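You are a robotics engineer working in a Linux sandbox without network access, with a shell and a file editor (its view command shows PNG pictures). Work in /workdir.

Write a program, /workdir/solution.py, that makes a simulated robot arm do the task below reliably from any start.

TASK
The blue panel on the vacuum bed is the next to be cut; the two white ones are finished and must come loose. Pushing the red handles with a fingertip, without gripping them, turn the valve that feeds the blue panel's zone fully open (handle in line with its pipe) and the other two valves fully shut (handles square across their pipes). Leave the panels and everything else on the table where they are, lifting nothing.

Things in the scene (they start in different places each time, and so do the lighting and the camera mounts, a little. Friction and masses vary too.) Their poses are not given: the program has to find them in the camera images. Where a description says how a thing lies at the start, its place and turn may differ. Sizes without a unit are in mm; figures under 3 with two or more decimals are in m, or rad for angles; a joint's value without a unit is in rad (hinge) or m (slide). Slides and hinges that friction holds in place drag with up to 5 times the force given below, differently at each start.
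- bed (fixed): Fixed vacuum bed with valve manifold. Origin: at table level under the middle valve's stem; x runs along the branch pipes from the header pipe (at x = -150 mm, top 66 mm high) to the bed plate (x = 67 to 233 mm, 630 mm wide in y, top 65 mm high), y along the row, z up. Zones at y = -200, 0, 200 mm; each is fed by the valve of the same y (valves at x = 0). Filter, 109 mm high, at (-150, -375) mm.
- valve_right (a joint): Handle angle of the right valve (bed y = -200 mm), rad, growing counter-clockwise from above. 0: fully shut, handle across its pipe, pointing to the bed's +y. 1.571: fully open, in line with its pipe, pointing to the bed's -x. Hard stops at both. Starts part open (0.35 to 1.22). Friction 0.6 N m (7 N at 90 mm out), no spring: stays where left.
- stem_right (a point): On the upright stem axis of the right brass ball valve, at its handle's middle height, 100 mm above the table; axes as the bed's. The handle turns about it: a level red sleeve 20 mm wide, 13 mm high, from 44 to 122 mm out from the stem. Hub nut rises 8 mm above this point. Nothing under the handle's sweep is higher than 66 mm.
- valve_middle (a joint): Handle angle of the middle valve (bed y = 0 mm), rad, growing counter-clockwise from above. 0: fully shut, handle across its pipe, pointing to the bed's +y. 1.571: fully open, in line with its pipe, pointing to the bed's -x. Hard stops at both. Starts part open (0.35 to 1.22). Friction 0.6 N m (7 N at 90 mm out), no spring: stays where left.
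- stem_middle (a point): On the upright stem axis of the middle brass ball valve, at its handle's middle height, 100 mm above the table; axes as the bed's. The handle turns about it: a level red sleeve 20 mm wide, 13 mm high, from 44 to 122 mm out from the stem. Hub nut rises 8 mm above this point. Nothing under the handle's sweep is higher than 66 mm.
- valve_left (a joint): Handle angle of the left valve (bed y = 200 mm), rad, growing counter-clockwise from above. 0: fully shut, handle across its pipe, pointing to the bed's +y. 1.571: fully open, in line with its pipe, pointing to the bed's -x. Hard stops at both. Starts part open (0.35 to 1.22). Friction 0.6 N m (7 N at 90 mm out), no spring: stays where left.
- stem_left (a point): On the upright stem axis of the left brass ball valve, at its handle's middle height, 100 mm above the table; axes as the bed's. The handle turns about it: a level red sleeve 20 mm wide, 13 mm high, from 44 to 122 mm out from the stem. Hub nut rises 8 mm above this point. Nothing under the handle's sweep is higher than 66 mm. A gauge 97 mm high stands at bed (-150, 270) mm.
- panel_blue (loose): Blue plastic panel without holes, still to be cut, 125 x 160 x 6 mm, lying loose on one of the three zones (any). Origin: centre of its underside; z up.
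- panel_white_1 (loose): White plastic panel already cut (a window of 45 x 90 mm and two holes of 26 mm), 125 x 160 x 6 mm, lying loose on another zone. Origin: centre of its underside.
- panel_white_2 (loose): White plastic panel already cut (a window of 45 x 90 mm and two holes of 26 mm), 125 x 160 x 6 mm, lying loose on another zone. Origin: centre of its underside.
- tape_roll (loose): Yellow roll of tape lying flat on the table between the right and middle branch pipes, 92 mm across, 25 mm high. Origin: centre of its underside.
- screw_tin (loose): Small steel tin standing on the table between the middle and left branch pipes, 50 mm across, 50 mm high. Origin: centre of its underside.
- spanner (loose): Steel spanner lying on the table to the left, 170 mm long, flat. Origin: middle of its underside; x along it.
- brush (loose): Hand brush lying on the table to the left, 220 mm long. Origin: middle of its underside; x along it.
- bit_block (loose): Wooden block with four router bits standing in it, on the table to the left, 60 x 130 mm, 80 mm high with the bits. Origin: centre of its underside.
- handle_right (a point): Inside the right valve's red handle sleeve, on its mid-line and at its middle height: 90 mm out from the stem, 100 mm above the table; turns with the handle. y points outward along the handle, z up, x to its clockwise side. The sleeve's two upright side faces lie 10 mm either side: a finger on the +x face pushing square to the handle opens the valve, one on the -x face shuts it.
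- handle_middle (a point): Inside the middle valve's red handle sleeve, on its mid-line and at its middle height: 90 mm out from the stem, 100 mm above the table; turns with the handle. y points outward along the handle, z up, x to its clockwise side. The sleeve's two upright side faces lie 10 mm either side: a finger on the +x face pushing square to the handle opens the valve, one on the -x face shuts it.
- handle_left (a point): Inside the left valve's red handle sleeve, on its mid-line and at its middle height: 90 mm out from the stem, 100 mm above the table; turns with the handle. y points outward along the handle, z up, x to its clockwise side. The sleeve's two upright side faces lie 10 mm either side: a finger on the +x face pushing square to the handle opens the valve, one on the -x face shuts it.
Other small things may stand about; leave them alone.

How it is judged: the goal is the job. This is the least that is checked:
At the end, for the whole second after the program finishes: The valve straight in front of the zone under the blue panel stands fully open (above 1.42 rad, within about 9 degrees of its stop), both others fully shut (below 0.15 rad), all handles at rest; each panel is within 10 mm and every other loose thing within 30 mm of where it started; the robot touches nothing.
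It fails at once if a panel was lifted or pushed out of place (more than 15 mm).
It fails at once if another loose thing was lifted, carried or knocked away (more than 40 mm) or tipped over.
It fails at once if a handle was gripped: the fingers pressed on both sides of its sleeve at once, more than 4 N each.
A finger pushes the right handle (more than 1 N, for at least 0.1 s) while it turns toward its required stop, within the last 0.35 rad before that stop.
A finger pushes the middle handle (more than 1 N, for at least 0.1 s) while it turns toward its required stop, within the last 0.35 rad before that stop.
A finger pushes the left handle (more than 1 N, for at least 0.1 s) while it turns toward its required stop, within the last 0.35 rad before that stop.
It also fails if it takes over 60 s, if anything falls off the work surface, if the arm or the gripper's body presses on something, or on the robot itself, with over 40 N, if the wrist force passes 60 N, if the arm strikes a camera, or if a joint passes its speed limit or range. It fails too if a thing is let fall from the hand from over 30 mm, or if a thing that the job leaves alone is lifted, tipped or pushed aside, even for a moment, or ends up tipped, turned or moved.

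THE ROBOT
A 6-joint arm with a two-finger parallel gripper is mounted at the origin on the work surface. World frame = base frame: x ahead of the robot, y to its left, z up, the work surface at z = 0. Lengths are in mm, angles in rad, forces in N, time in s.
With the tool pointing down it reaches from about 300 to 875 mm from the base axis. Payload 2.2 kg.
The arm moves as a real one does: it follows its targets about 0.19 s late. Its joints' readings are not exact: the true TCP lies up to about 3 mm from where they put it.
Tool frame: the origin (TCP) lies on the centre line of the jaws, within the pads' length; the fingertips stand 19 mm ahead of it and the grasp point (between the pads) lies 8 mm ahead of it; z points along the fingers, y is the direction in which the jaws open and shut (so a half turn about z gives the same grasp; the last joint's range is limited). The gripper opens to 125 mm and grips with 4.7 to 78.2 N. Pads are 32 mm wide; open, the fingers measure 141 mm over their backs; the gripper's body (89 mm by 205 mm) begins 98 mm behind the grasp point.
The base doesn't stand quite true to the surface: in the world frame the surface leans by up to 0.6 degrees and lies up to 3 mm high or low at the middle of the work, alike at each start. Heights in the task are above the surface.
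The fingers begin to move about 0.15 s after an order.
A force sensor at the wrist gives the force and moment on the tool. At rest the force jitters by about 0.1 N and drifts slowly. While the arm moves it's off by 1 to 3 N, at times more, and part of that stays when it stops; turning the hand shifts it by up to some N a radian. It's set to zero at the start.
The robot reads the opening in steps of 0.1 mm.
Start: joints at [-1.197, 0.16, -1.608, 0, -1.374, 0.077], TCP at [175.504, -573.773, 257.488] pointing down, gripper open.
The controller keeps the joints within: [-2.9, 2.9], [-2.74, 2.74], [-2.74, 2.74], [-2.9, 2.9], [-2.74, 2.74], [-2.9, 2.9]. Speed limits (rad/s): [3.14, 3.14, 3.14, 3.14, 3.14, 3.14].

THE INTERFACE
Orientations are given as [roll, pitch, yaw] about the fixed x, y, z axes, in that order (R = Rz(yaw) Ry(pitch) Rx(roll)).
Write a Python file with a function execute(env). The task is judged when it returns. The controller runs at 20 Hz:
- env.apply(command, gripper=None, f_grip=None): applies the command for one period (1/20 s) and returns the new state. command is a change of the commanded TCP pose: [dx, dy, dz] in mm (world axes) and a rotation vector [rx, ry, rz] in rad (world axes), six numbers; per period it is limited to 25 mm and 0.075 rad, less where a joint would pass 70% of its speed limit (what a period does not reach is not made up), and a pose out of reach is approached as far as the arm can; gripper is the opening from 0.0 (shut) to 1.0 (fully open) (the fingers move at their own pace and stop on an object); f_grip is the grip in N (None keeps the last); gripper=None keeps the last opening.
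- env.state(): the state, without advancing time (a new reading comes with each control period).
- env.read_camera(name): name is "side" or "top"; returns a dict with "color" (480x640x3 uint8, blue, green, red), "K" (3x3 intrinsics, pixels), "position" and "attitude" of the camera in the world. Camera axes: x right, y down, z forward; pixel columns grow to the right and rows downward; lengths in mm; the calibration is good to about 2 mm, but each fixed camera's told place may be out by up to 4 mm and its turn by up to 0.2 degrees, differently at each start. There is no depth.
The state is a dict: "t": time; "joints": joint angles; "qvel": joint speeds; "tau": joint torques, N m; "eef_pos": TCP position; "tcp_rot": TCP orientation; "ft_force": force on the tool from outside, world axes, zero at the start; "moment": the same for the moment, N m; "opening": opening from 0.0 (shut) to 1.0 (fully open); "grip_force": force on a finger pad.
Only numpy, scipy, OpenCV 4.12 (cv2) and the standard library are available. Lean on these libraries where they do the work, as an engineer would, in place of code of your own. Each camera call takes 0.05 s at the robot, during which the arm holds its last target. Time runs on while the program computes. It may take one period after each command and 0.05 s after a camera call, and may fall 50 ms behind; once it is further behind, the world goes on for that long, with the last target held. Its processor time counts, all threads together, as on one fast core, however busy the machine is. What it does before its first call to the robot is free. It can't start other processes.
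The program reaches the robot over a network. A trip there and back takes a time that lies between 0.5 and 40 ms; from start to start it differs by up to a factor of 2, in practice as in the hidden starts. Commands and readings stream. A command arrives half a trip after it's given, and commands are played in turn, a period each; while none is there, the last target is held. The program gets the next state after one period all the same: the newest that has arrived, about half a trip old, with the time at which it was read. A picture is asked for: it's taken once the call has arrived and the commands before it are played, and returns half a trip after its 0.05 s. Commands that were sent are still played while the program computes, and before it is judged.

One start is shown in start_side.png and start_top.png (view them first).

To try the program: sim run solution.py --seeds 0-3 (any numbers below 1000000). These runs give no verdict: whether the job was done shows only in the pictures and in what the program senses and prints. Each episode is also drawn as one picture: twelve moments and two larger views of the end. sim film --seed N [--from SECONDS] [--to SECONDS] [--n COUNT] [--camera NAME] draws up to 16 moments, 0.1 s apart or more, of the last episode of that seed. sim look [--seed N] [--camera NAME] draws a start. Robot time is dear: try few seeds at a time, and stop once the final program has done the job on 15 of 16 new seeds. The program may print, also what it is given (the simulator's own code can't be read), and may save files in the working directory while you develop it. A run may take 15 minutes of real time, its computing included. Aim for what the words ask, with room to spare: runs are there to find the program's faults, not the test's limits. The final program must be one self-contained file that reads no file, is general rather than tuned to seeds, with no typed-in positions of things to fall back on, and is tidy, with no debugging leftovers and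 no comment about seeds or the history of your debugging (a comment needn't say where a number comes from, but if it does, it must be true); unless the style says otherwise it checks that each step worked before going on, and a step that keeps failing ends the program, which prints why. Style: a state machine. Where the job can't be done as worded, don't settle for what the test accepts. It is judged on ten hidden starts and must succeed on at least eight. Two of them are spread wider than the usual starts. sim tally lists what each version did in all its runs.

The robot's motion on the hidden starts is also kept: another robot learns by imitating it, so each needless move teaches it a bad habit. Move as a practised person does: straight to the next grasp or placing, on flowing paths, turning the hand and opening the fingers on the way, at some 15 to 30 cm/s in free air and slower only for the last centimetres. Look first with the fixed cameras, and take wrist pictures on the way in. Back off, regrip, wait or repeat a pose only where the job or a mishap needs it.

View /workdir/start_side.png

View /workdir/start_top.png

```bash
cd /workdir; ls -la; sim --help; sim run --help; sim look --help; nproc; python3 -V
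```

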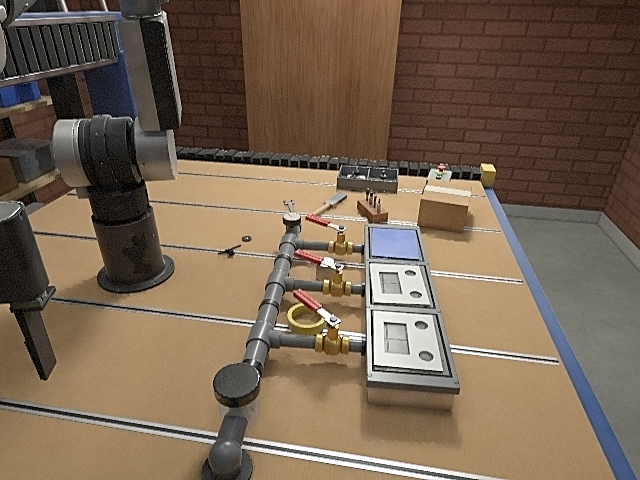

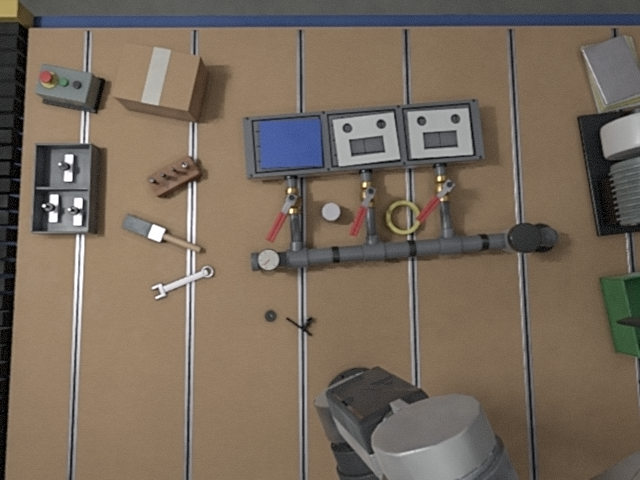

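```text
total 948
drwxr-xr-x  3 agent agent   4096 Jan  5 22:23 .
drwxr-xr-x 23 root  root    4096 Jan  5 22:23 ..
drwxr-xr-x  2 agent agent   4096 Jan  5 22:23 pics
-rw-r--r--  1 agent agent 525232 Jan  1  1970 start_side.png
-rw-r--r--  1 agent agent 428256 Jan  1  1970 start_top.png
usage: sim [-h] {run,look,film,tally} ...

positional arguments:
  {run,look,film,tally}

options:
  -h, --help            show this help message and exit
usage: sim run [-h] [--seeds SEEDS] [--film] program

positional arguments:
  program

options:
  -h, --help     show this help message and exit
  --seeds SEEDS
  --film
usage: sim look [-h] [--seed SEED] [--camera CAMERA]

options:
  -h, --help       show this help message and exit
  --seed SEED
  --camera CAMERA
4
Python 3.13.15
```

```bash
cd /workdir; mkdir -p data; cat > cap.py <<'E'
import pickle, numpy as np, hashlib
def execute(env):
    s=env.state()
    d={n:[env.read_camera(n) for _ in range(2)] for n in ("top","side")}
    d['s']=s
    h=hashlib.md5(d['top'][0]['color'].tobytes()).hexdigest()[:6]
    pickle.dump(d,open(f'data/{h}.pkl','wb'))
    print(h,s)
    for n in ("top","side"): print({k:v for k,v in d[n][0].items() if k!='color'})
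E
sim run cap.py --seeds 0-3; sim look --seed 5 --camera top; ls -R . ; sim tally
```

```text
seed 0: ran (1.59 s)
  peaks (forces smoothed over 0.04 s; joint_speed as a share of its limit): {'wrist_N': 0.15, 'joint_speed': 0.0}
  printed:
    00fcc8 {'t': 0.0, 'joints': array([-1.19731848,  0.16646672, -1.60786983,  0.00240856, -1.3740712 ,
            0.07668015]), 'qvel': array([ 0.00140648, -0.00032609, -0.0007711 , -0.000444  ,  0.00028007,
            0.00016762]), 'tau': array([ 2.27980763e-01, -3.97560949e+01,  3.39742165e+01, -1.80191811e+00,
            1.89263648e-02,  3.60305822e-03]), 'eef_pos': array([ 176.04798564, -572.76702357,  253.49968007]), 'tcp_rot': array([-3.13976281,  0.00697633, -1.27447107]), 'ft_force': array([0., 0., 0.]), 'moment': array([-6.94845687e-05, -9.77670080e-04,  5.91402799e-04]), 'grip_force': 0.0, 'opening': 0.9999840051183622}
    {'K': array([[451.57032923,   0.        , 318.24968658],
           [  0.        , 451.57032923, 230.44068232],
           [  0.        ,   0.        ,   1.        ]]), 'position': array([ 326.54521973,   97.40619187, 1231.69433294]), 'attitude': array([-3.01843172e+00,  2.05177970e-03, -1.55836145e+00])}
    {'K': array([[428.96672926,   0.        , 315.49267355],
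           [  0.        , 428.96672926, 244.24187602],
           [  0.        ,   0.        ,   1.        ]]), 'position': array([ 633.81358918, -883.29899927,  664.1844495 ]), 'attitude': array([-2.09719455,  0.01863137,  0.15283489])}
seed 1: ran (1.62 s)
  peaks (forces smoothed over 0.04 s; joint_speed as a share of its limit): {'wrist_N': 0.15, 'joint_speed': 0.0}
  printed:
    f3f9a9 {'t': 0.0, 'joints': array([-1.19731034,  0.16647418, -1.60788118,  0.00240046, -1.3740689 ,
            0.07670169]), 'qvel': array([ 7.54046463e-04,  1.33831208e-04, -6.31942608e-04, -9.05957553e-05,
            2.09559796e-03,  9.90839908e-04]), 'tau': array([ 2.29887513e-01, -3.97676250e+01,  3.39785683e+01, -1.80061232e+00,
            2.86427354e-02,  8.27407280e-03]), 'eef_pos': array([ 176.04798536, -572.76185149,  253.48967767]), 'tcp_rot': array([-3.13977214,  0.00699222, -1.2744829 ]), 'ft_force': array([0., 0., 0.]), 'moment': array([0.01133175, 0.00755407, 0.00426993]), 'grip_force': 0.0, 'opening': 0.9999840051183622}
    {'K': array([[451.57032923,   0.        , 318.24968658],
           [  0.        , 451.57032923, 230.44068232],
           [  0.        ,   0.        ,   1.        ]]), 'position': array([ 328.24325476,  117.36148023, 1215.19699214]), 'attitude': array([-3.01471117, -0.02515721, -1.55643218])}
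    {'K': array([[428.96672926,   0.        , 315.49267355],
           [  0.        , 428.96672926, 244.24187602],
           [  0.        ,   0.        ,   1.        ]]), 'position': array([ 650.19926793, -885.64695542,  659.62752283]), 'attitude': array([-2.07888903,  0.01355925,  0.1865292 ])}
seed 2: ran (1.66 s)
  peaks (forces smoothed over 0.04 s; joint_speed as a share of its limit): {'wrist_N': 0.15, 'joint_speed': 0.0}
  printed:
    86de1f {'t': 0.0, 'joints': array([-1.19729938,  0.16647446, -1.60787595,  0.0024078 , -1.37407776,
            0.07670822]), 'qvel': array([ 0.00063639, -0.00045523,  0.0007737 ,  0.00028908,  0.00163844,
           -0.00052613]), 'tau': array([ 2.28012351e-01, -3.97753756e+01,  3.39738729e+01, -1.80209340e+00,
            1.97242092e-02, -6.24781448e-03]), 'eef_pos': array([ 176.05644784, -572.75810612,  253.4918732 ]), 'tcp_rot': array([-3.13976532,  0.00699667, -1.27447989]), 'ft_force': array([0., 0., 0.]), 'moment': array([-0.00017396,  0.00164626,  0.00124143]), 'grip_force': 0.0, 'opening': 0.9999840051183622}
    {'K': array([[451.57032923,   0.        , 318.24968658],
           [  0.        , 451.57032923, 230.44068232],
           [  0.        ,   0.        ,   1.        ]]), 'position': array([ 324.30071969,   89.66134711, 1214.1833113 ]), 'attitude': array([-3.02151961,  0.03231213, -1.56839706])}
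    {'K': array([[428.96672926,   0.        , 315.49267355],
           [  0.        , 428.96672926, 244.24187602],
           [  0.        ,   0.        ,   1.        ]]), 'position': array([ 634.70928429, -875.98528002,  667.54323144]), 'attitude': array([-2.07848221, -0.01494077,  0.17327258])}
seed 3: ran (1.66 s)
  peaks (forces smoothed over 0.04 s; joint_speed as a share of its limit): {'wrist_N': 0.15, 'joint_speed': 0.0}
  printed:
    594fdd {'t': 0.0, 'joints': array([-1.19730728,  0.166473  , -1.60788408,  0.00240688, -1.37405794,
            0.0766974 ]), 'qvel': array([ 0.00048102,  0.00043891,  0.00027698,  0.00047689,  0.00088038,
           -0.00030456]), 'tau': array([ 2.20653074e-01, -3.97883975e+01,  3.39718920e+01, -1.79222875e+00,
            2.38734349e-02, -1.17500335e-03]), 'eef_pos': array([ 176.05292554, -572.76298737,  253.48843951]), 'tcp_rot': array([-3.13976514,  0.00698348, -1.27447682]), 'ft_force': array([0., 0., 0.]), 'moment': array([-0.00892086,  0.00139725,  0.0068006 ]), 'grip_force': 0.0, 'opening': 0.9999840051183622}
    {'K': array([[451.57032923,   0.        , 318.24968658],
           [  0.        , 451.57032923, 230.44068232],
           [  0.        ,   0.        ,   1.        ]]), 'position': array([ 353.71027029,   85.95271366, 1247.26806824]), 'attitude': array([-3.05922531,  0.00812363, -1.55603511])}
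    {'K': array([[428.96672926,   0.        , 315.49267355],
           [  0.        , 428.96672926, 244.24187602],
           [  0.        ,   0.        ,   1.        ]]), 'position': array([ 651.20817897, -874.69166185,  655.91249438]), 'attitude': array([-2.08962512, -0.00335372,  0.18912539])}
4 run
picture: /workdir/pics/look_1.png
.:
cap.py
data
pics
start_side.png
start_top.png

./data:
00fcc8.pkl
594fdd.pkl
86de1f.pkl
f3f9a9.pkl

./pics:
look_1.png
version 1, cap.py: 4 runs, on seeds 0-3; peak wrist force 0 N, highest fall 0 mm, largest shift of a thing to be left alone 0 mm
The program as it stands hasn't run.
```

```bash
cd /workdir; for s in 6 7 8 9 10 11 12 13; do sim look --seed $s --camera top; done; ls pics; cat > v.py <<'E'
import pickle,cv2,numpy as np,glob
ims=[cv2.imread(f) for f in sorted(glob.glob('pics/look_*'))][:9]
print(ims[0].shape)
cv2.imwrite('m1.png',np.vstack([np.hstack(ims[i:i+3]) for i in (0,3,6)]))
D=[pickle.load(open(f'data/{h}.pkl','rb')) for h in '00fcc8 f3f9a9 86de1f 594fdd'.split()]
cv2.imwrite('m2.png',cv2.resize(np.vstack([np.hstack([d['top'][0]['color'][60:300,200:600],d['side'][0]['color'][180:420,150:550]]) for d in D]),None,fx=2,fy=2,interpolation=cv2.INTER_CUBIC))
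E
python3 v.py
```

View /workdir/m1.png

View /workdir/m2.png

```text
picture: /workdir/pics/look_2.png
picture: /workdir/pics/look_3.png
picture: /workdir/pics/look_4.png
picture: /workdir/pics/look_5.png
picture: /workdir/pics/look_6.png
picture: /workdir/pics/look_7.png
picture: /workdir/pics/look_8.png
picture: /workdir/pics/look_9.png
look_1.png
look_2.png
look_3.png
look_4.png
look_5.png
look_6.png
look_7.png
look_8.png
look_9.png
(480, 640, 3)
```

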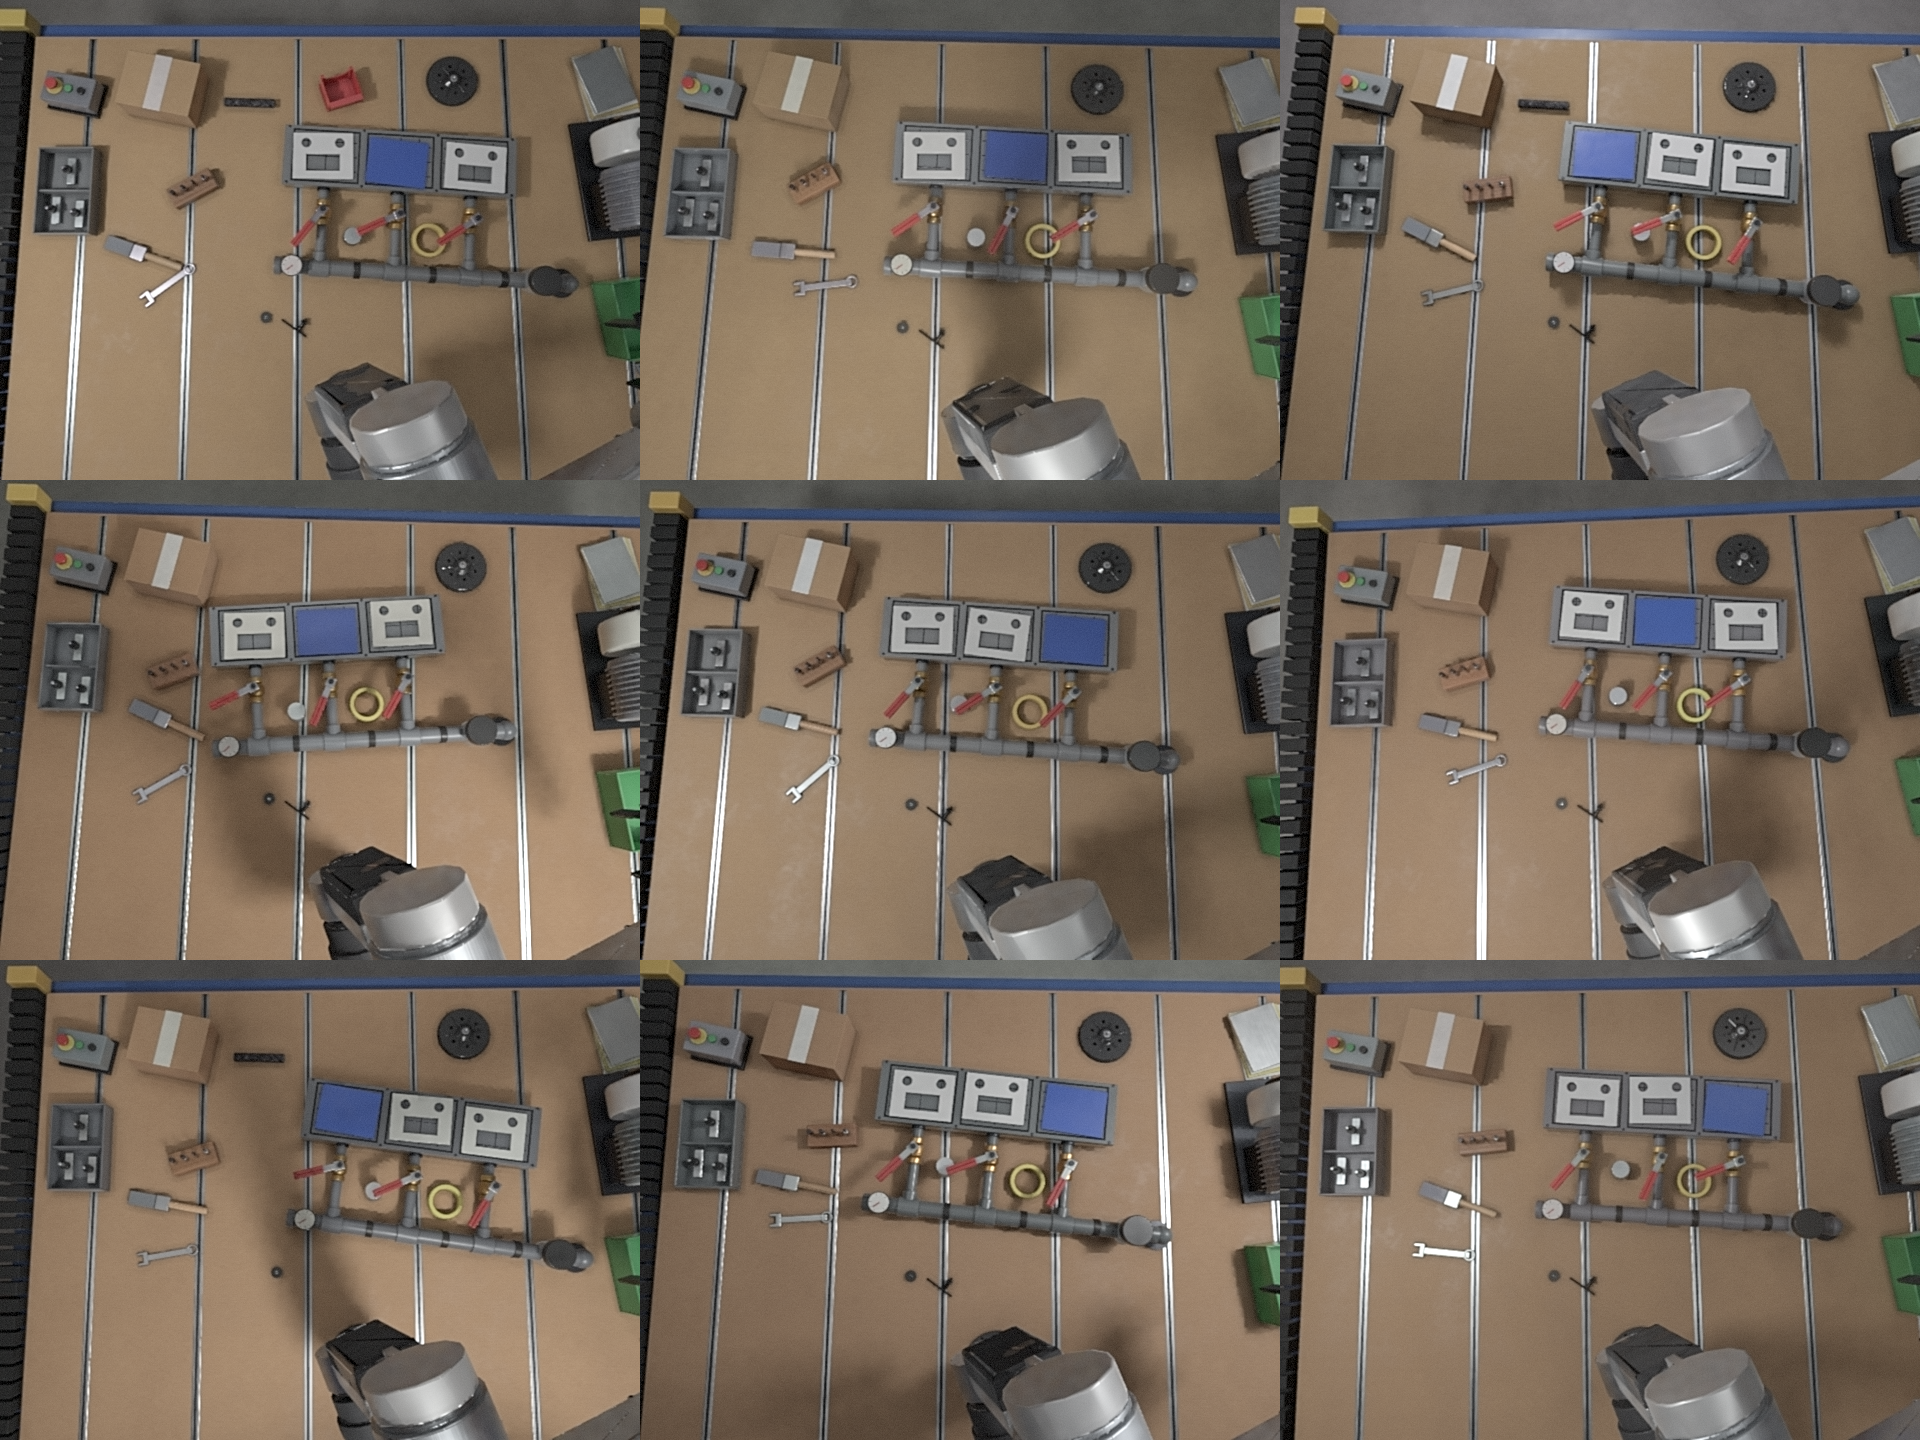

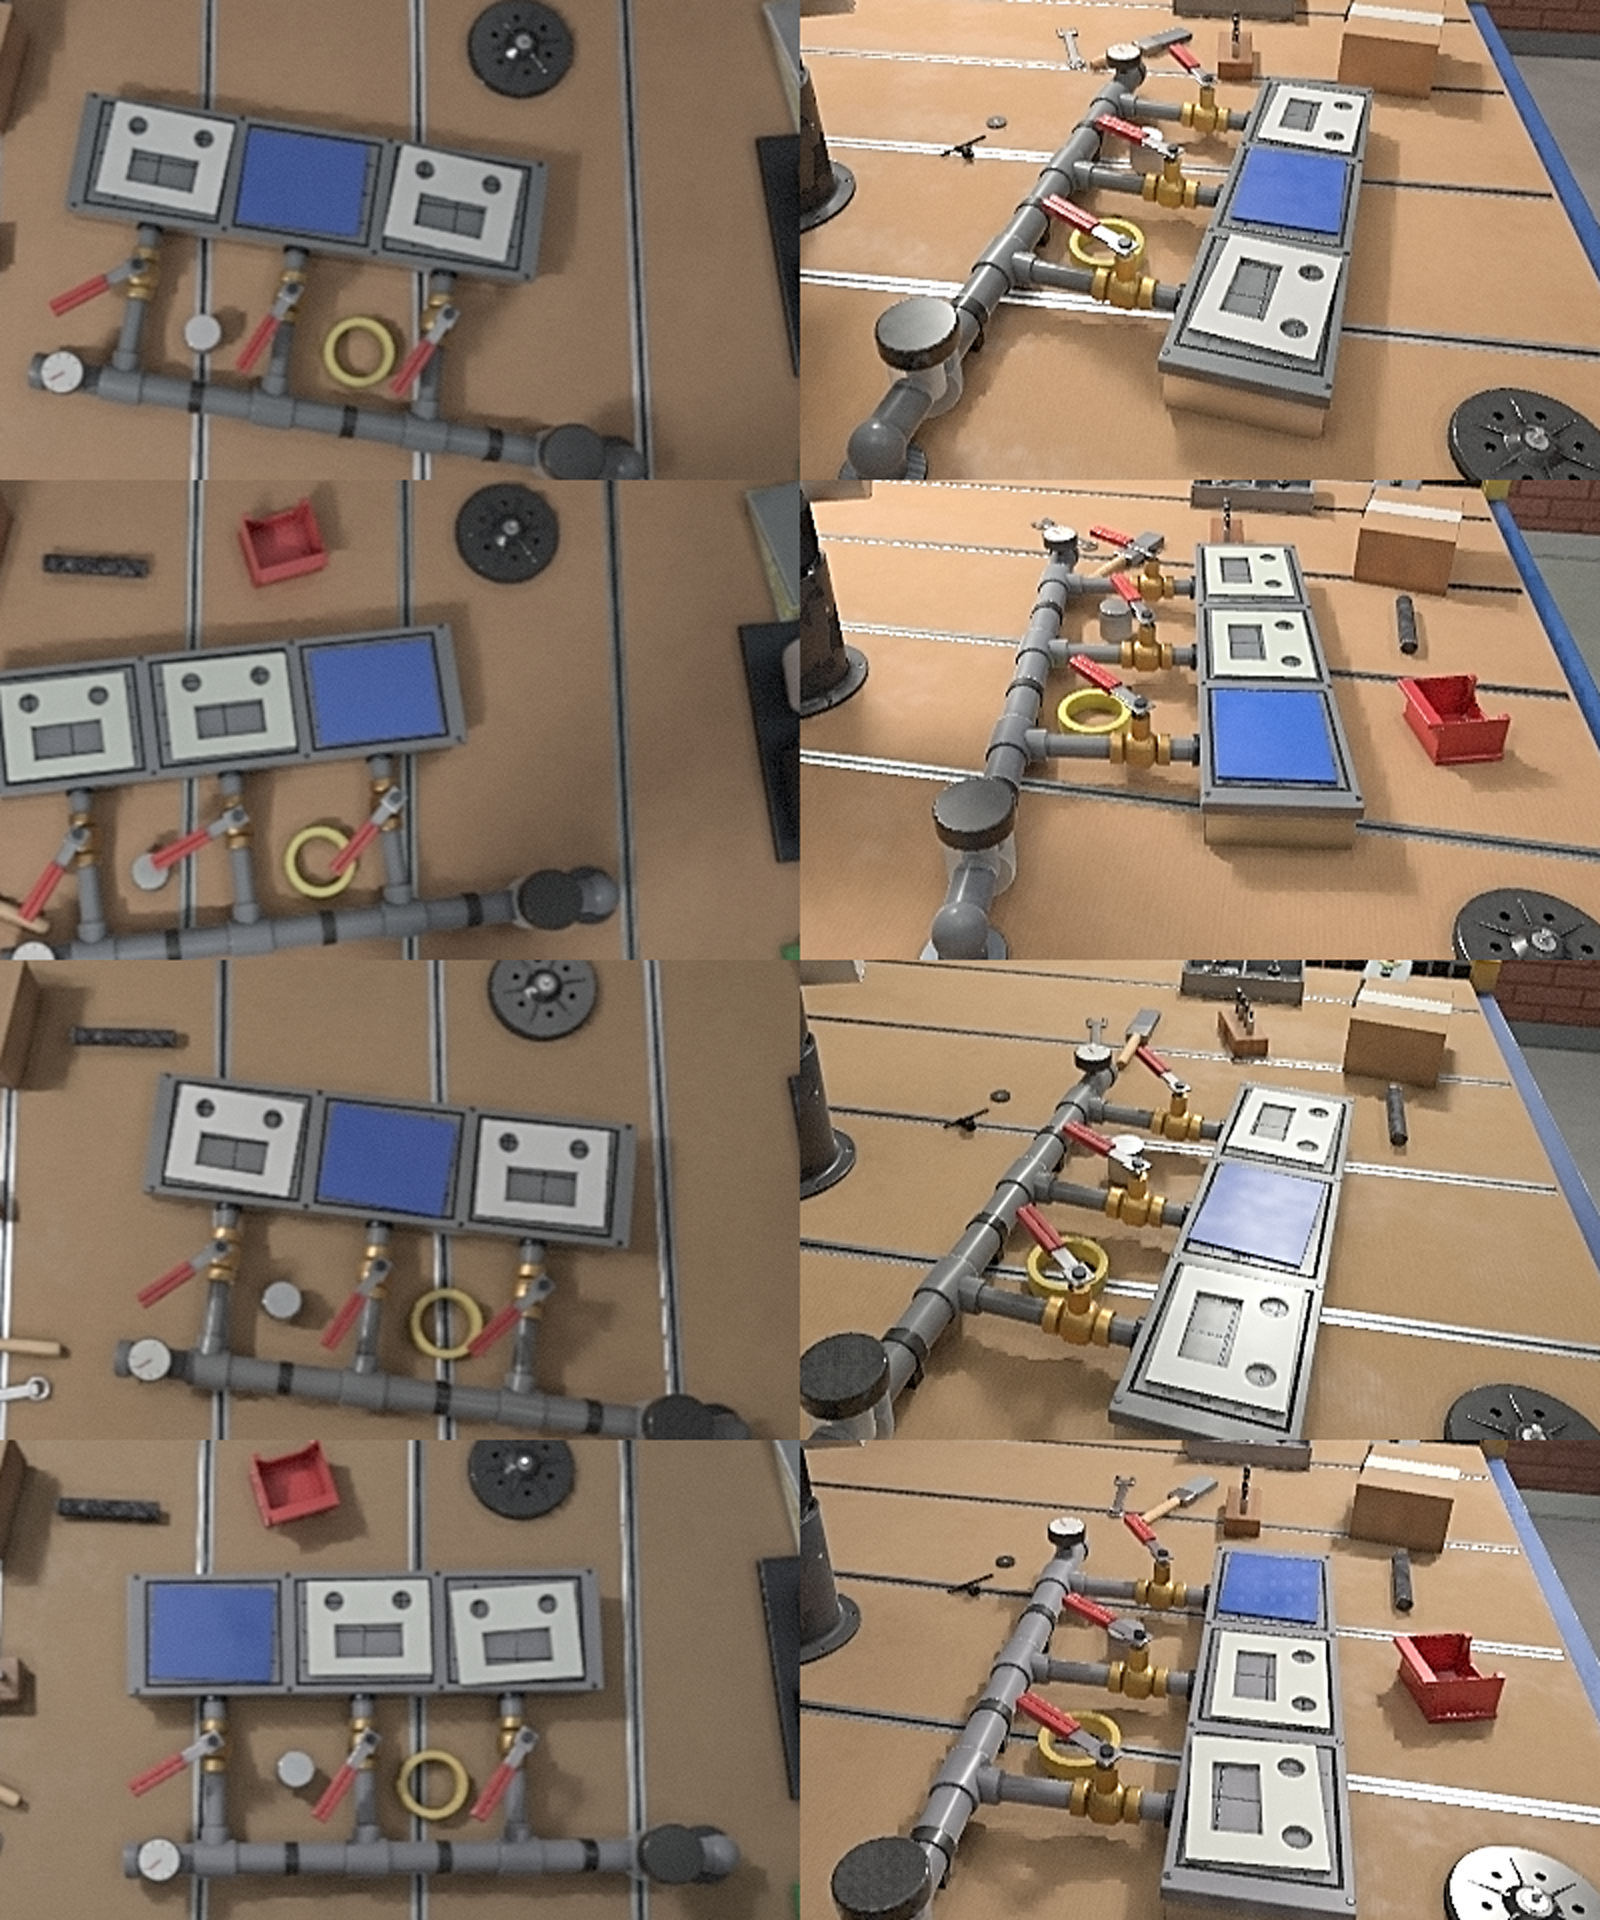

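```bash
cd /workdir; cat > v.py <<'E'
import pickle,cv2,numpy as np,glob
from scipy.spatial.transform import Rotation as R
D=[pickle.load(open(f'data/{h}.pkl','rb')) for h in '00fcc8 f3f9a9 86de1f 594fdd'.split()]
rows=[]
for d in D:
    row=[]
    for n in('top','side'):
        c=d[n][0];Rm=R.from_euler('xyz',c['attitude']).as_matrix()
        A=np.array([[0,-1,850],[-1,0,450],[0,0,100.]]);A[:,2]-=c['position']
        H=c['K']@Rm.T@A
        im=cv2.warpPerspective(c['color'],H,(900,500),flags=cv2.INTER_LINEAR|cv2.WARP_INVERSE_MAP)
        b,g,r=cv2.split(im.astype(np.float32))
        red=(r-g-np.abs(g-b))/(r+10)
        m=(red>0.22).astype(np.uint8)
        cs,_=cv2.findContours(m,cv2.RETR_EXTERNAL,cv2.CHAIN_APPROX_NONE)
        for k in cs:
            if cv2.contourArea(k)>300:
                M=cv2.moments(k);ce=np.array([M['m10'],M['m01']])/M['m00'];w,v=np.linalg.eigh(np.array([[M['mu20'],M['mu11']],[M['mu11'],M['mu02']]])/M['m00'])
                u=v[:,1]*np.sign(v[:,1]@[-1,1]);st=ce-83*u
                mm=np.zeros_like(m);cv2.drawContours(mm,[k],-1,1,-1)
                print(n,np.round([850-ce[1],450-ce[0]],1),np.round(np.sqrt(12*w),1),round(np.arctan2(u[1],-u[0]),3),'stem',np.round([850-st[1],450-st[0]],1),np.percentile(red[mm>0],[50,90]).round(2))
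                cv2.circle(im,tuple(int(round(x)) for x in st),3,(0,255,0),-1)
        print('bg',np.percentile(red,[50,90,97]).round(2))
        cv2.drawContours(im,cs,-1,(255,255,0),1)
        row.append(im)
    rows.append(np.hstack(row));print()
cv2.imwrite('m2.png',np.vstack(rows))
E
python3 v.py
```

View /workdir/m2.png

```text
top [ 437.  -120.1] [23.3 75.8] 0.948 stem [ 504.4 -168.5] [0.38 0.49]
top [464.7  75.8] [21.3 77.7] 1.002 stem [534.6  31.1] [0.4  0.51]
top [523.9 303.3] [21.3 76.5] 0.51 stem [564.4 230.8] [0.41 0.51]
bg [0.02 0.03 0.06]
side [ 433.9 -126.7] [23.1 74.2] 1.048 stem [ 505.8 -168.1] [0.33 0.56]
side [462.   74.3] [43.1 73.9] 0.886 stem [526.2  21.8] [0.31 0.56]
side [517.2 309.9] [26.1 98.1] 0.407 stem [550.1 233.7] [0.35 0.49]
bg [0.01 0.04 0.11]

top [381.4 329.9] [23.1 72.6] 1.013 stem [451.9 285.9] [0.41 0.51]
top [435.7 162.3] [23.8 74.4] 0.523 stem [477.2  90.4] [0.4  0.51]
top [443.2 -56.4] [20.  75.4] 0.858 stem [ 506.1 -110.6] [0.36 0.47]
top [818.9  38.8] [ 64.7 105.5] 0.077 stem [825.2 -44. ] [0.47 0.54]
bg [0.02 0.03 0.15]
side [381.9 326.1] [33.9 75.7] 0.864 stem [445.  272.2] [0.36 0.58]
side [435.  159.8] [28.2 83.6] 0.515 stem [475.9  87.6] [0.38 0.48]
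side [439.5 -56.6] [29.6 82.3] 0.796 stem [ 498.8 -114.7] [0.4  0.55]
side [824.1 -78.6] [ 52.9 154.7] 0.041 stem [ 827.6 -161.5] [0.55 0.78]
bg [0.01 0.06 0.32]

top [ 423.  -191.1] [20.  75.5] 0.774 stem [ 480.9 -250.5] [0.4 0.5]
top [434.5  -5.7] [20. 75.] 0.971 stem [503.  -52.5] [0.4  0.49]
top [481.  214.9] [19.8 74.9] 0.607 stem [528.3 146.7] [0.38 0.48]
bg [0.   0.01 0.04]
side [ 421.  -182.9] [23.  79.9] 0.7 stem [ 474.5 -246.4] [0.38 0.49]
side [434.   -1.8] [30.5 77.9] 0.877 stem [497.9 -54.9] [0.35 0.55]
side [479.  221.9] [22.6 83. ] 0.53 stem [521.  150.3] [0.32 0.63]
bg [-0.02  0.    0.06]

top [435.8 -27. ] [22.8 74.2] 0.973 stem [504.4 -73.7] [0.38 0.48]
top [ 439.3 -228.8] [22.8 75.9] 1.0 stem [ 509.2 -273.6] [0.37 0.48]
top [456.1 198.8] [20.1 74.8] 0.561 stem [500.2 128.6] [0.36 0.45]
top [821.7  27.5] [ 58.8 105.7] 0.06 stem [826.7 -55.4] [0.5  0.55]
bg [-0.01  0.02  0.14]
side [435.1 -22. ] [33.8 84.7] 0.844 stem [497.2 -77.2] [0.43 0.57]
side [ 440.3 -224.5] [26.8 82.2] 0.961 stem [ 508.3 -272.1] [0.48 0.59]
side [456.7 203.6] [25.1 90.4] 0.489 stem [495.7 130.3] [0.41 0.51]
side [825.9 -79. ] [ 49.8 152.1] 0.027 stem [ 828.1 -161.9] [0.5  0.78]
bg [-0.    0.04  0.3 ]
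```

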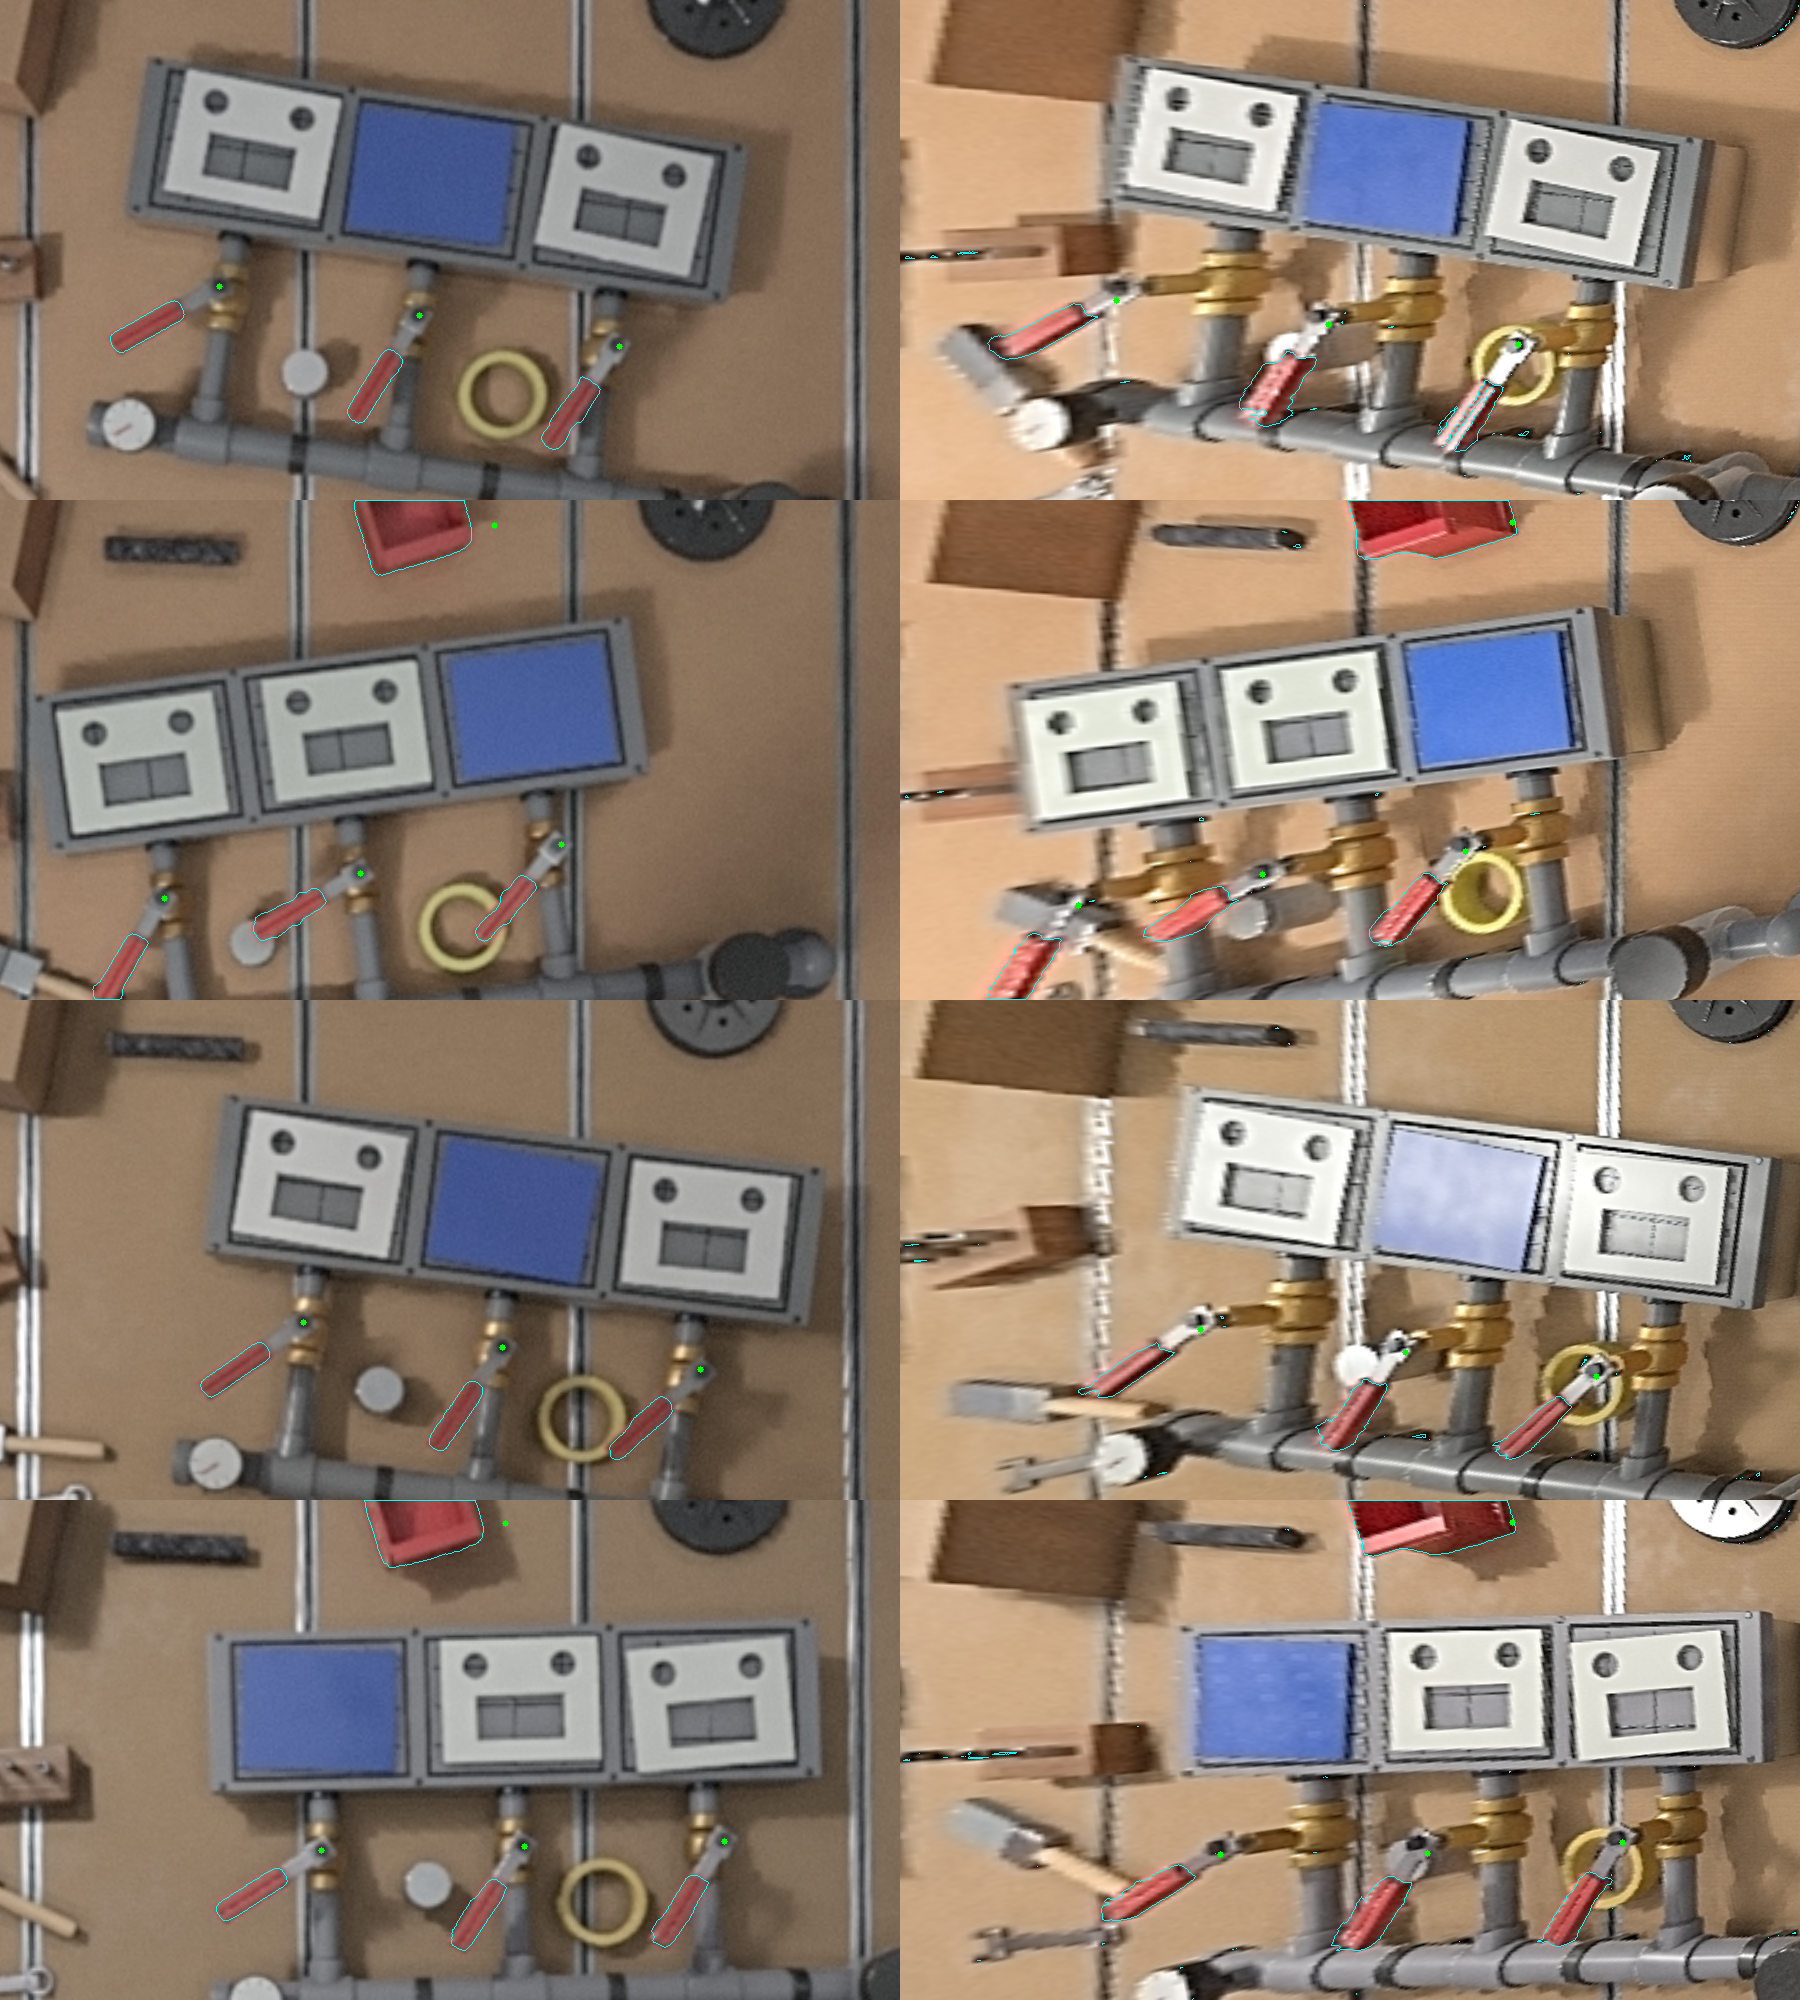

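```bash
cd /workdir; cat > solution.py <<'E'
"""Open the valve of the blue panel's zone and shut the other two.

The shut fingers serve as one fingertip that pushes each handle round its stem until
the wrist feels the hard stop. Units are mm, rad, N and s.

    LOOK -> APPROACH -> PUSH -> CHECK -> APPROACH (next valve or retry) ... -> LEAVE
"""
from dataclasses import dataclass
from enum import Enum, auto
from itertools import combinations, product

import cv2
import numpy as np
from scipy.interpolate import BSpline
from scipy.optimize import least_squares
from scipy.spatial.transform import Rotation

DT = 0.05

# The bed and its valves.
ZONES = {"right": -200.0, "middle": 0.0, "left": 200.0}
SHUT, OPEN = 0.0, np.pi / 2
HANDLE_Z = 100.0
SLEEVE_MIDDLE = 83.0
SLEEVE_HALF_WIDTH = 10.0
PANEL_X, PANEL_Z = 150.0, 71.0

# The fingertip.
TIP_AHEAD = 19.0
TIP_HALF_THICKNESS = 9.0
PUSH_RADIUS = 100.0
PUSH_Z = 85.0 + TIP_AHEAD
TRAVEL_Z = 145.0 + TIP_AHEAD
LANDING_GAP = 15.0

# Motion.
TRAVEL_SPEED = 280.0
TURN_SPEED = 60.0
TOUCH_SPEED = 30.0
SEAT_SPEED = 10.0
ACCELERATION = 900.0
YAW_SPEED = 1.2

# Pictures are resampled onto a level plane that covers the arm's reach.
MAP_ORIGIN = np.array([100.0, -800.0])
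MAP_SIZE = (450, 800)
MAP_CELL = 2.0


class Failure(Exception):
    """A step cannot be completed."""


def unit(angle):
    return np.array([np.cos(angle), np.sin(angle)])


def wrap(angle, period=2 * np.pi):
    return (angle + period / 2) % period - period / 2


@dataclass
class Valve:
    name: str
    stem: np.ndarray
    bed_yaw: float
    angle: float
    goal: float = SHUT
    attempts: int = 0

    @property
    def sense(self):
        """+1 if the handle has to turn counter-clockwise, else -1."""
        return 1.0 if self.goal == OPEN else -1.0

    def outward(self, angle):
        return unit(self.bed_yaw + np.pi / 2 + angle)

    def forward(self, angle):
        """The direction in which the handle is pushed."""
        return self.sense * self.outward(angle + np.pi / 2)

    def finger_pose(self, angle, gap=0.0, radius=PUSH_RADIUS):
        """TCP [x, y, z, yaw] with the finger's back `gap` behind a handle at `angle`."""
        behind = SLEEVE_HALF_WIDTH + TIP_HALF_THICKNESS + gap
        xy = self.stem + radius * self.outward(angle) - behind * self.forward(angle)
        return np.array([*xy, PUSH_Z, self.bed_yaw + angle - np.pi / 2])


# ---------------------------------------------------------------- vision

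def plan_view(shot, height, origin=MAP_ORIGIN, size=MAP_SIZE):
    """The picture on the plane z = height; columns run along world x, rows along y."""
    rotation = Rotation.from_euler("xyz", shot["attitude"]).as_matrix()
    plane = np.column_stack([[MAP_CELL, 0, 0], [0, MAP_CELL, 0],
                             np.array([*origin, height]) - shot["position"]])
    view = cv2.warpPerspective(shot["color"], shot["K"] @ rotation.T @ plane, size,
                               flags=cv2.INTER_LINEAR | cv2.WARP_INVERSE_MAP)
    return view.astype(np.float32)


def redness(view):
    """High for red; near zero for wood, brass, yellow and grey."""
    blue, green, red = cv2.split(view)
    return (red - green - np.abs(green - blue)) / (red + 10)


def find_sleeves(red_mask):
    """[x, y, direction] of every patch that has a sleeve's shape."""
    mask = cv2.morphologyEx(red_mask.astype(np.uint8), cv2.MORPH_CLOSE, np.ones((5, 5)))
    sleeves = []
    for contour in cv2.findContours(mask, cv2.RETR_EXTERNAL, cv2.CHAIN_APPROX_NONE)[0]:
        m = cv2.moments(contour)
        if m["m00"] * MAP_CELL ** 2 < 600:
            continue
        spread, axes = np.linalg.eigh([[m["mu20"], m["mu11"]], [m["mu11"], m["mu02"]]])
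        width, length = MAP_CELL * np.sqrt(12 * spread / m["m00"])
        if 11 < width < 32 and 60 < length < 95:
            centre = MAP_ORIGIN + MAP_CELL * np.array([m["m10"], m["m01"]]) / m["m00"]
            sleeves.append([*centre, np.arctan2(axes[1, 1], axes[0, 1])])
    return sleeves


def fit_valves(sleeves):
    """Fit the manifold to three sleeves, given right to left: (misfit, valves)."""
    def valves_of(p):
        return [Valve(name, p[:2] + y * unit(p[2] + np.pi / 2), p[2], angle)
                for (name, y), angle in zip(ZONES.items(), p[3:])]

    def residuals(p):
        return np.ravel([
            [*(v.stem + SLEEVE_MIDDLE * v.outward(v.angle) - s[:2]),
             40 * wrap(v.bed_yaw + np.pi / 2 + v.angle - s[2], np.pi)]
            for v, s in zip(valves_of(p), sleeves)])

    row = sleeves[2, :2] - sleeves[0, :2]
    yaw = np.arctan2(-row[0], row[1])
    origin = sleeves[1, :2] - SLEEVE_MIDDLE * unit(yaw + 3 * np.pi / 4)
    fit = least_squares(residuals, [*origin, yaw, *[OPEN / 2] * 3], method="lm")
    within_stops = np.all(np.abs(fit.x[3:] - OPEN / 2) < OPEN / 2 + 0.1)
    return (np.abs(fit.fun).max() if within_stops else np.inf), valves_of(fit.x)


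def find_valves(top):
    """The valves from right to left, or None if no three sleeves match the manifold."""
    red = redness(plan_view(top, HANDLE_Z + 3))
    for threshold in (0.22, 0.28, 0.16, 0.34):
        sleeves = sorted(find_sleeves(red > threshold), key=lambda s: s[1])
        fits = [fit_valves(np.array(three)) for three in combinations(sleeves, 3)]
        misfit, valves = min(fits, key=lambda f: f[0], default=(np.inf, None))
        if misfit < 5.0:
            return valves
    return None


def find_blue_zone(shots, valves):
    """The valve whose panel is clearly bluer than the others, or None."""
    for shot in shots:
        blueness = []
        for valve in valves:
            centre = valve.stem + PANEL_X * unit(valve.bed_yaw)
            blue, _, red = cv2.split(plan_view(shot, PANEL_Z, centre - 20 * MAP_CELL, (40, 40)))
            blueness.append(np.median((blue - red) / (blue + red + 10)))
        _, second, first = np.argsort(blueness)
        if blueness[first] - blueness[second] > 0.06:
            return valves[first]
    return None


def sleeve_centre(shot, valve):
    """Centre of the red within the handle's sweep, from the stem; None if it is hidden."""
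    cells = MAP_CELL * np.arange(-75, 76)
    points = np.stack(np.meshgrid(cells, cells), axis=-1)
    view = plan_view(shot, HANDLE_Z, valve.stem + cells[0], (len(cells), len(cells)))
    seen = ((redness(view) > 0.22) & (np.linalg.norm(points, axis=-1) < 145)
            & (points @ valve.outward(SHUT) > -35) & (points @ valve.outward(OPEN) > -35))
    if seen.sum() * MAP_CELL ** 2 < 500:
        return None
    return np.median(points[seen], axis=0)


# ---------------------------------------------------------------- motion

class Arm:
    """Streams poses [x, y, z, yaw] with the tool pointing down and the fingers shut."""

    def __init__(self, env):
        self.env = env
        self.state = env.state()
        self.rotation = Rotation.from_euler("xyz", self.state["tcp_rot"])
        self.target = np.array([*self.state["eef_pos"], self.state["tcp_rot"][2]])

    def step(self, pose):
        rotation = Rotation.from_euler("xyz", [np.pi, 0, pose[3]])
        turn = (rotation * self.rotation.inv()).as_rotvec()
        self.state = self.env.apply([*(pose - self.target)[:3], *turn], gripper=0.0, f_grip=40.0)
        self.target, self.rotation = np.array(pose), rotation

    def glide(self, corners, yaw, end_speed=0.0):
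        """Poses, one per period, on a smooth curve that rounds `corners` and ends on the last."""
        corners = np.vstack([self.target[:3], corners])
        knots = np.r_[0, 0, np.linspace(0, 1, len(corners) - 1), 1, 1]
        path = BSpline(knots, corners, 2)(np.linspace(0, 1, 300))
        steps = np.linalg.norm(np.diff(path, axis=0), axis=1) + 1e-6
        along = np.r_[0, np.cumsum(steps)]
        share = along / along[-1]
        yaws = self.target[3] + (yaw - self.target[3]) * share ** 2 * (3 - 2 * share)
        bend = np.gradient(np.gradient(path, along, axis=0), along, axis=0)
        speed = np.minimum(np.sqrt(ACCELERATION / (np.linalg.norm(bend, axis=1) + 1e-9)),
                           YAW_SPEED / (np.abs(np.gradient(yaws, along)) + 1e-9))
        speed = np.minimum(speed, TRAVEL_SPEED)
        speed[[0, -1]] = 0.0, end_speed
        speed = np.sqrt(np.min(speed ** 2 + 2 * ACCELERATION * np.abs(along - along[:, None]), axis=1))
        times = np.r_[0, np.cumsum(2 * steps / (speed[1:] + speed[:-1]))]
        ticks = np.linspace(0, times[-1], int(np.ceil(times[-1] / DT)) + 1)[1:]
        return np.column_stack([np.interp(ticks, times, c) for c in (*path.T, yaws)])


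def execute(env):
    cv2.setNumThreads(1)
    arm = Arm(env)
    top, side = env.read_camera("top"), env.read_camera("side")
    valves = find_valves(top)
    find_blue_zone([top, side], valves).goal = OPEN
    print(valves)
    env.valves=[vars(v).copy() for v in valves]
    pre=[]
    for v in valves:
        land=v.finger_pose(v.angle, LANDING_GAP)
        for p in arm.glide(pre+[[*land[:2],TRAVEL_Z+10],[*land[:2],TRAVEL_Z-10],land[:3]], land[3]): arm.step(p)
        for _ in range(10): arm.step(land)
        env.read_camera("side")
        f0=arm.state['ft_force'].copy()
        s=-LANDING_GAP; L=abs(v.goal-v.angle)*PUSH_RADIUS; fs=[]
        while s<L+25:
            s+=DT*(TOUCH_SPEED if s<8 else TURN_SPEED if s<L-12 else SEAT_SPEED)
            a=v.angle+v.sense*max(s,0)/PUSH_RADIUS
            arm.step(v.finger_pose(a,max(-s,0)))
            f=arm.state['ft_force']-f0; ft=-f[:2]@v.forward(a)
            if s<L-8: fs.append(ft)
            elif ft>np.median(fs[-8:])+15: break
            if np.linalg.norm(f)>45: break
        for _ in range(8): arm.step(arm.target)
        print(sleeve_centre(env.read_camera("side"),v)); env.read_camera("top")
        b=v.finger_pose(a,10)
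        pre=[b[:3],[*b[:2],TRAVEL_Z-10],[*b[:2],TRAVEL_Z+10]]
    for p in arm.glide(pre,arm.target[3]): arm.step(p)
E
cat > wrap.txt <<'E'

_execute = execute
def execute(env):
    import pickle, time, os
    class W:
        log=[]; shots=[]; valves=None
        def state(s): return env.state()
        def apply(s,c,**k):
            r=env.apply(c,**k); s.log.append((np.array(c),r)); return r
        def read_camera(s,n):
            r=env.read_camera(n); s.shots.append((len(s.log),n,r)); return r
    w=W(); s0=env.state()
    try: _execute(w)
    finally:
        name='data/run_%.0f_%.0f.pkl'%tuple(10*w.shots[0][2]['position'][:2])
        pickle.dump(dict(s0=s0,log=w.log,shots=w.shots,valves=w.valves),open(name,'wb')); print(name)
E
cat > an.py <<'E'
import pickle,sys,numpy as np
d=pickle.load(open(sys.argv[1],'rb'));c=d['s0']['eef_pos'].copy()
for i,(u,s) in enumerate(d['log']):
    c=c+u[:3];p=s['eef_pos']
    def loc(v,p):
        q=p[:2]-v['stem'];r=np.linalg.norm(q);sg=1 if v['goal']>1 else -1
        return r,(np.arctan2(-q[0],q[1])-v['bed_yaw']+sg*np.arcsin(min(19/r,1))),sg
    v=min(d['valves'],key=lambda v:abs(loc(v,c)[0]-102)+100*max(0,abs(loc(v,c)[1]-.78)-1))
    r,a,sg=loc(v,p);rc,ac,_=loc(v,c);A=a+v['bed_yaw']+np.pi/2;o=np.array([np.cos(A),np.sin(A)]);t=sg*np.array([-o[1],o[0]]);f=s['ft_force']
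    if p[2]<125 or i%4==0: print(f"{s['t']:.2f} {v['name'][0]} left cmd {100*sg*(v['goal']-ac):6.1f} act {100*sg*(v['goal']-a):6.1f} r {rc:.1f} {r:.1f} z {c[2]:.1f} {p[2]:.1f} F {-f[:2]@t:5.1f} {f[:2]@o:5.1f} {f[2]:5.1f} Mz {s['moment'][2]:.2f}")
E
cat solution.py wrap.txt > dbg.py; sim run dbg.py --seeds 0; python3 an.py data/run_*
```

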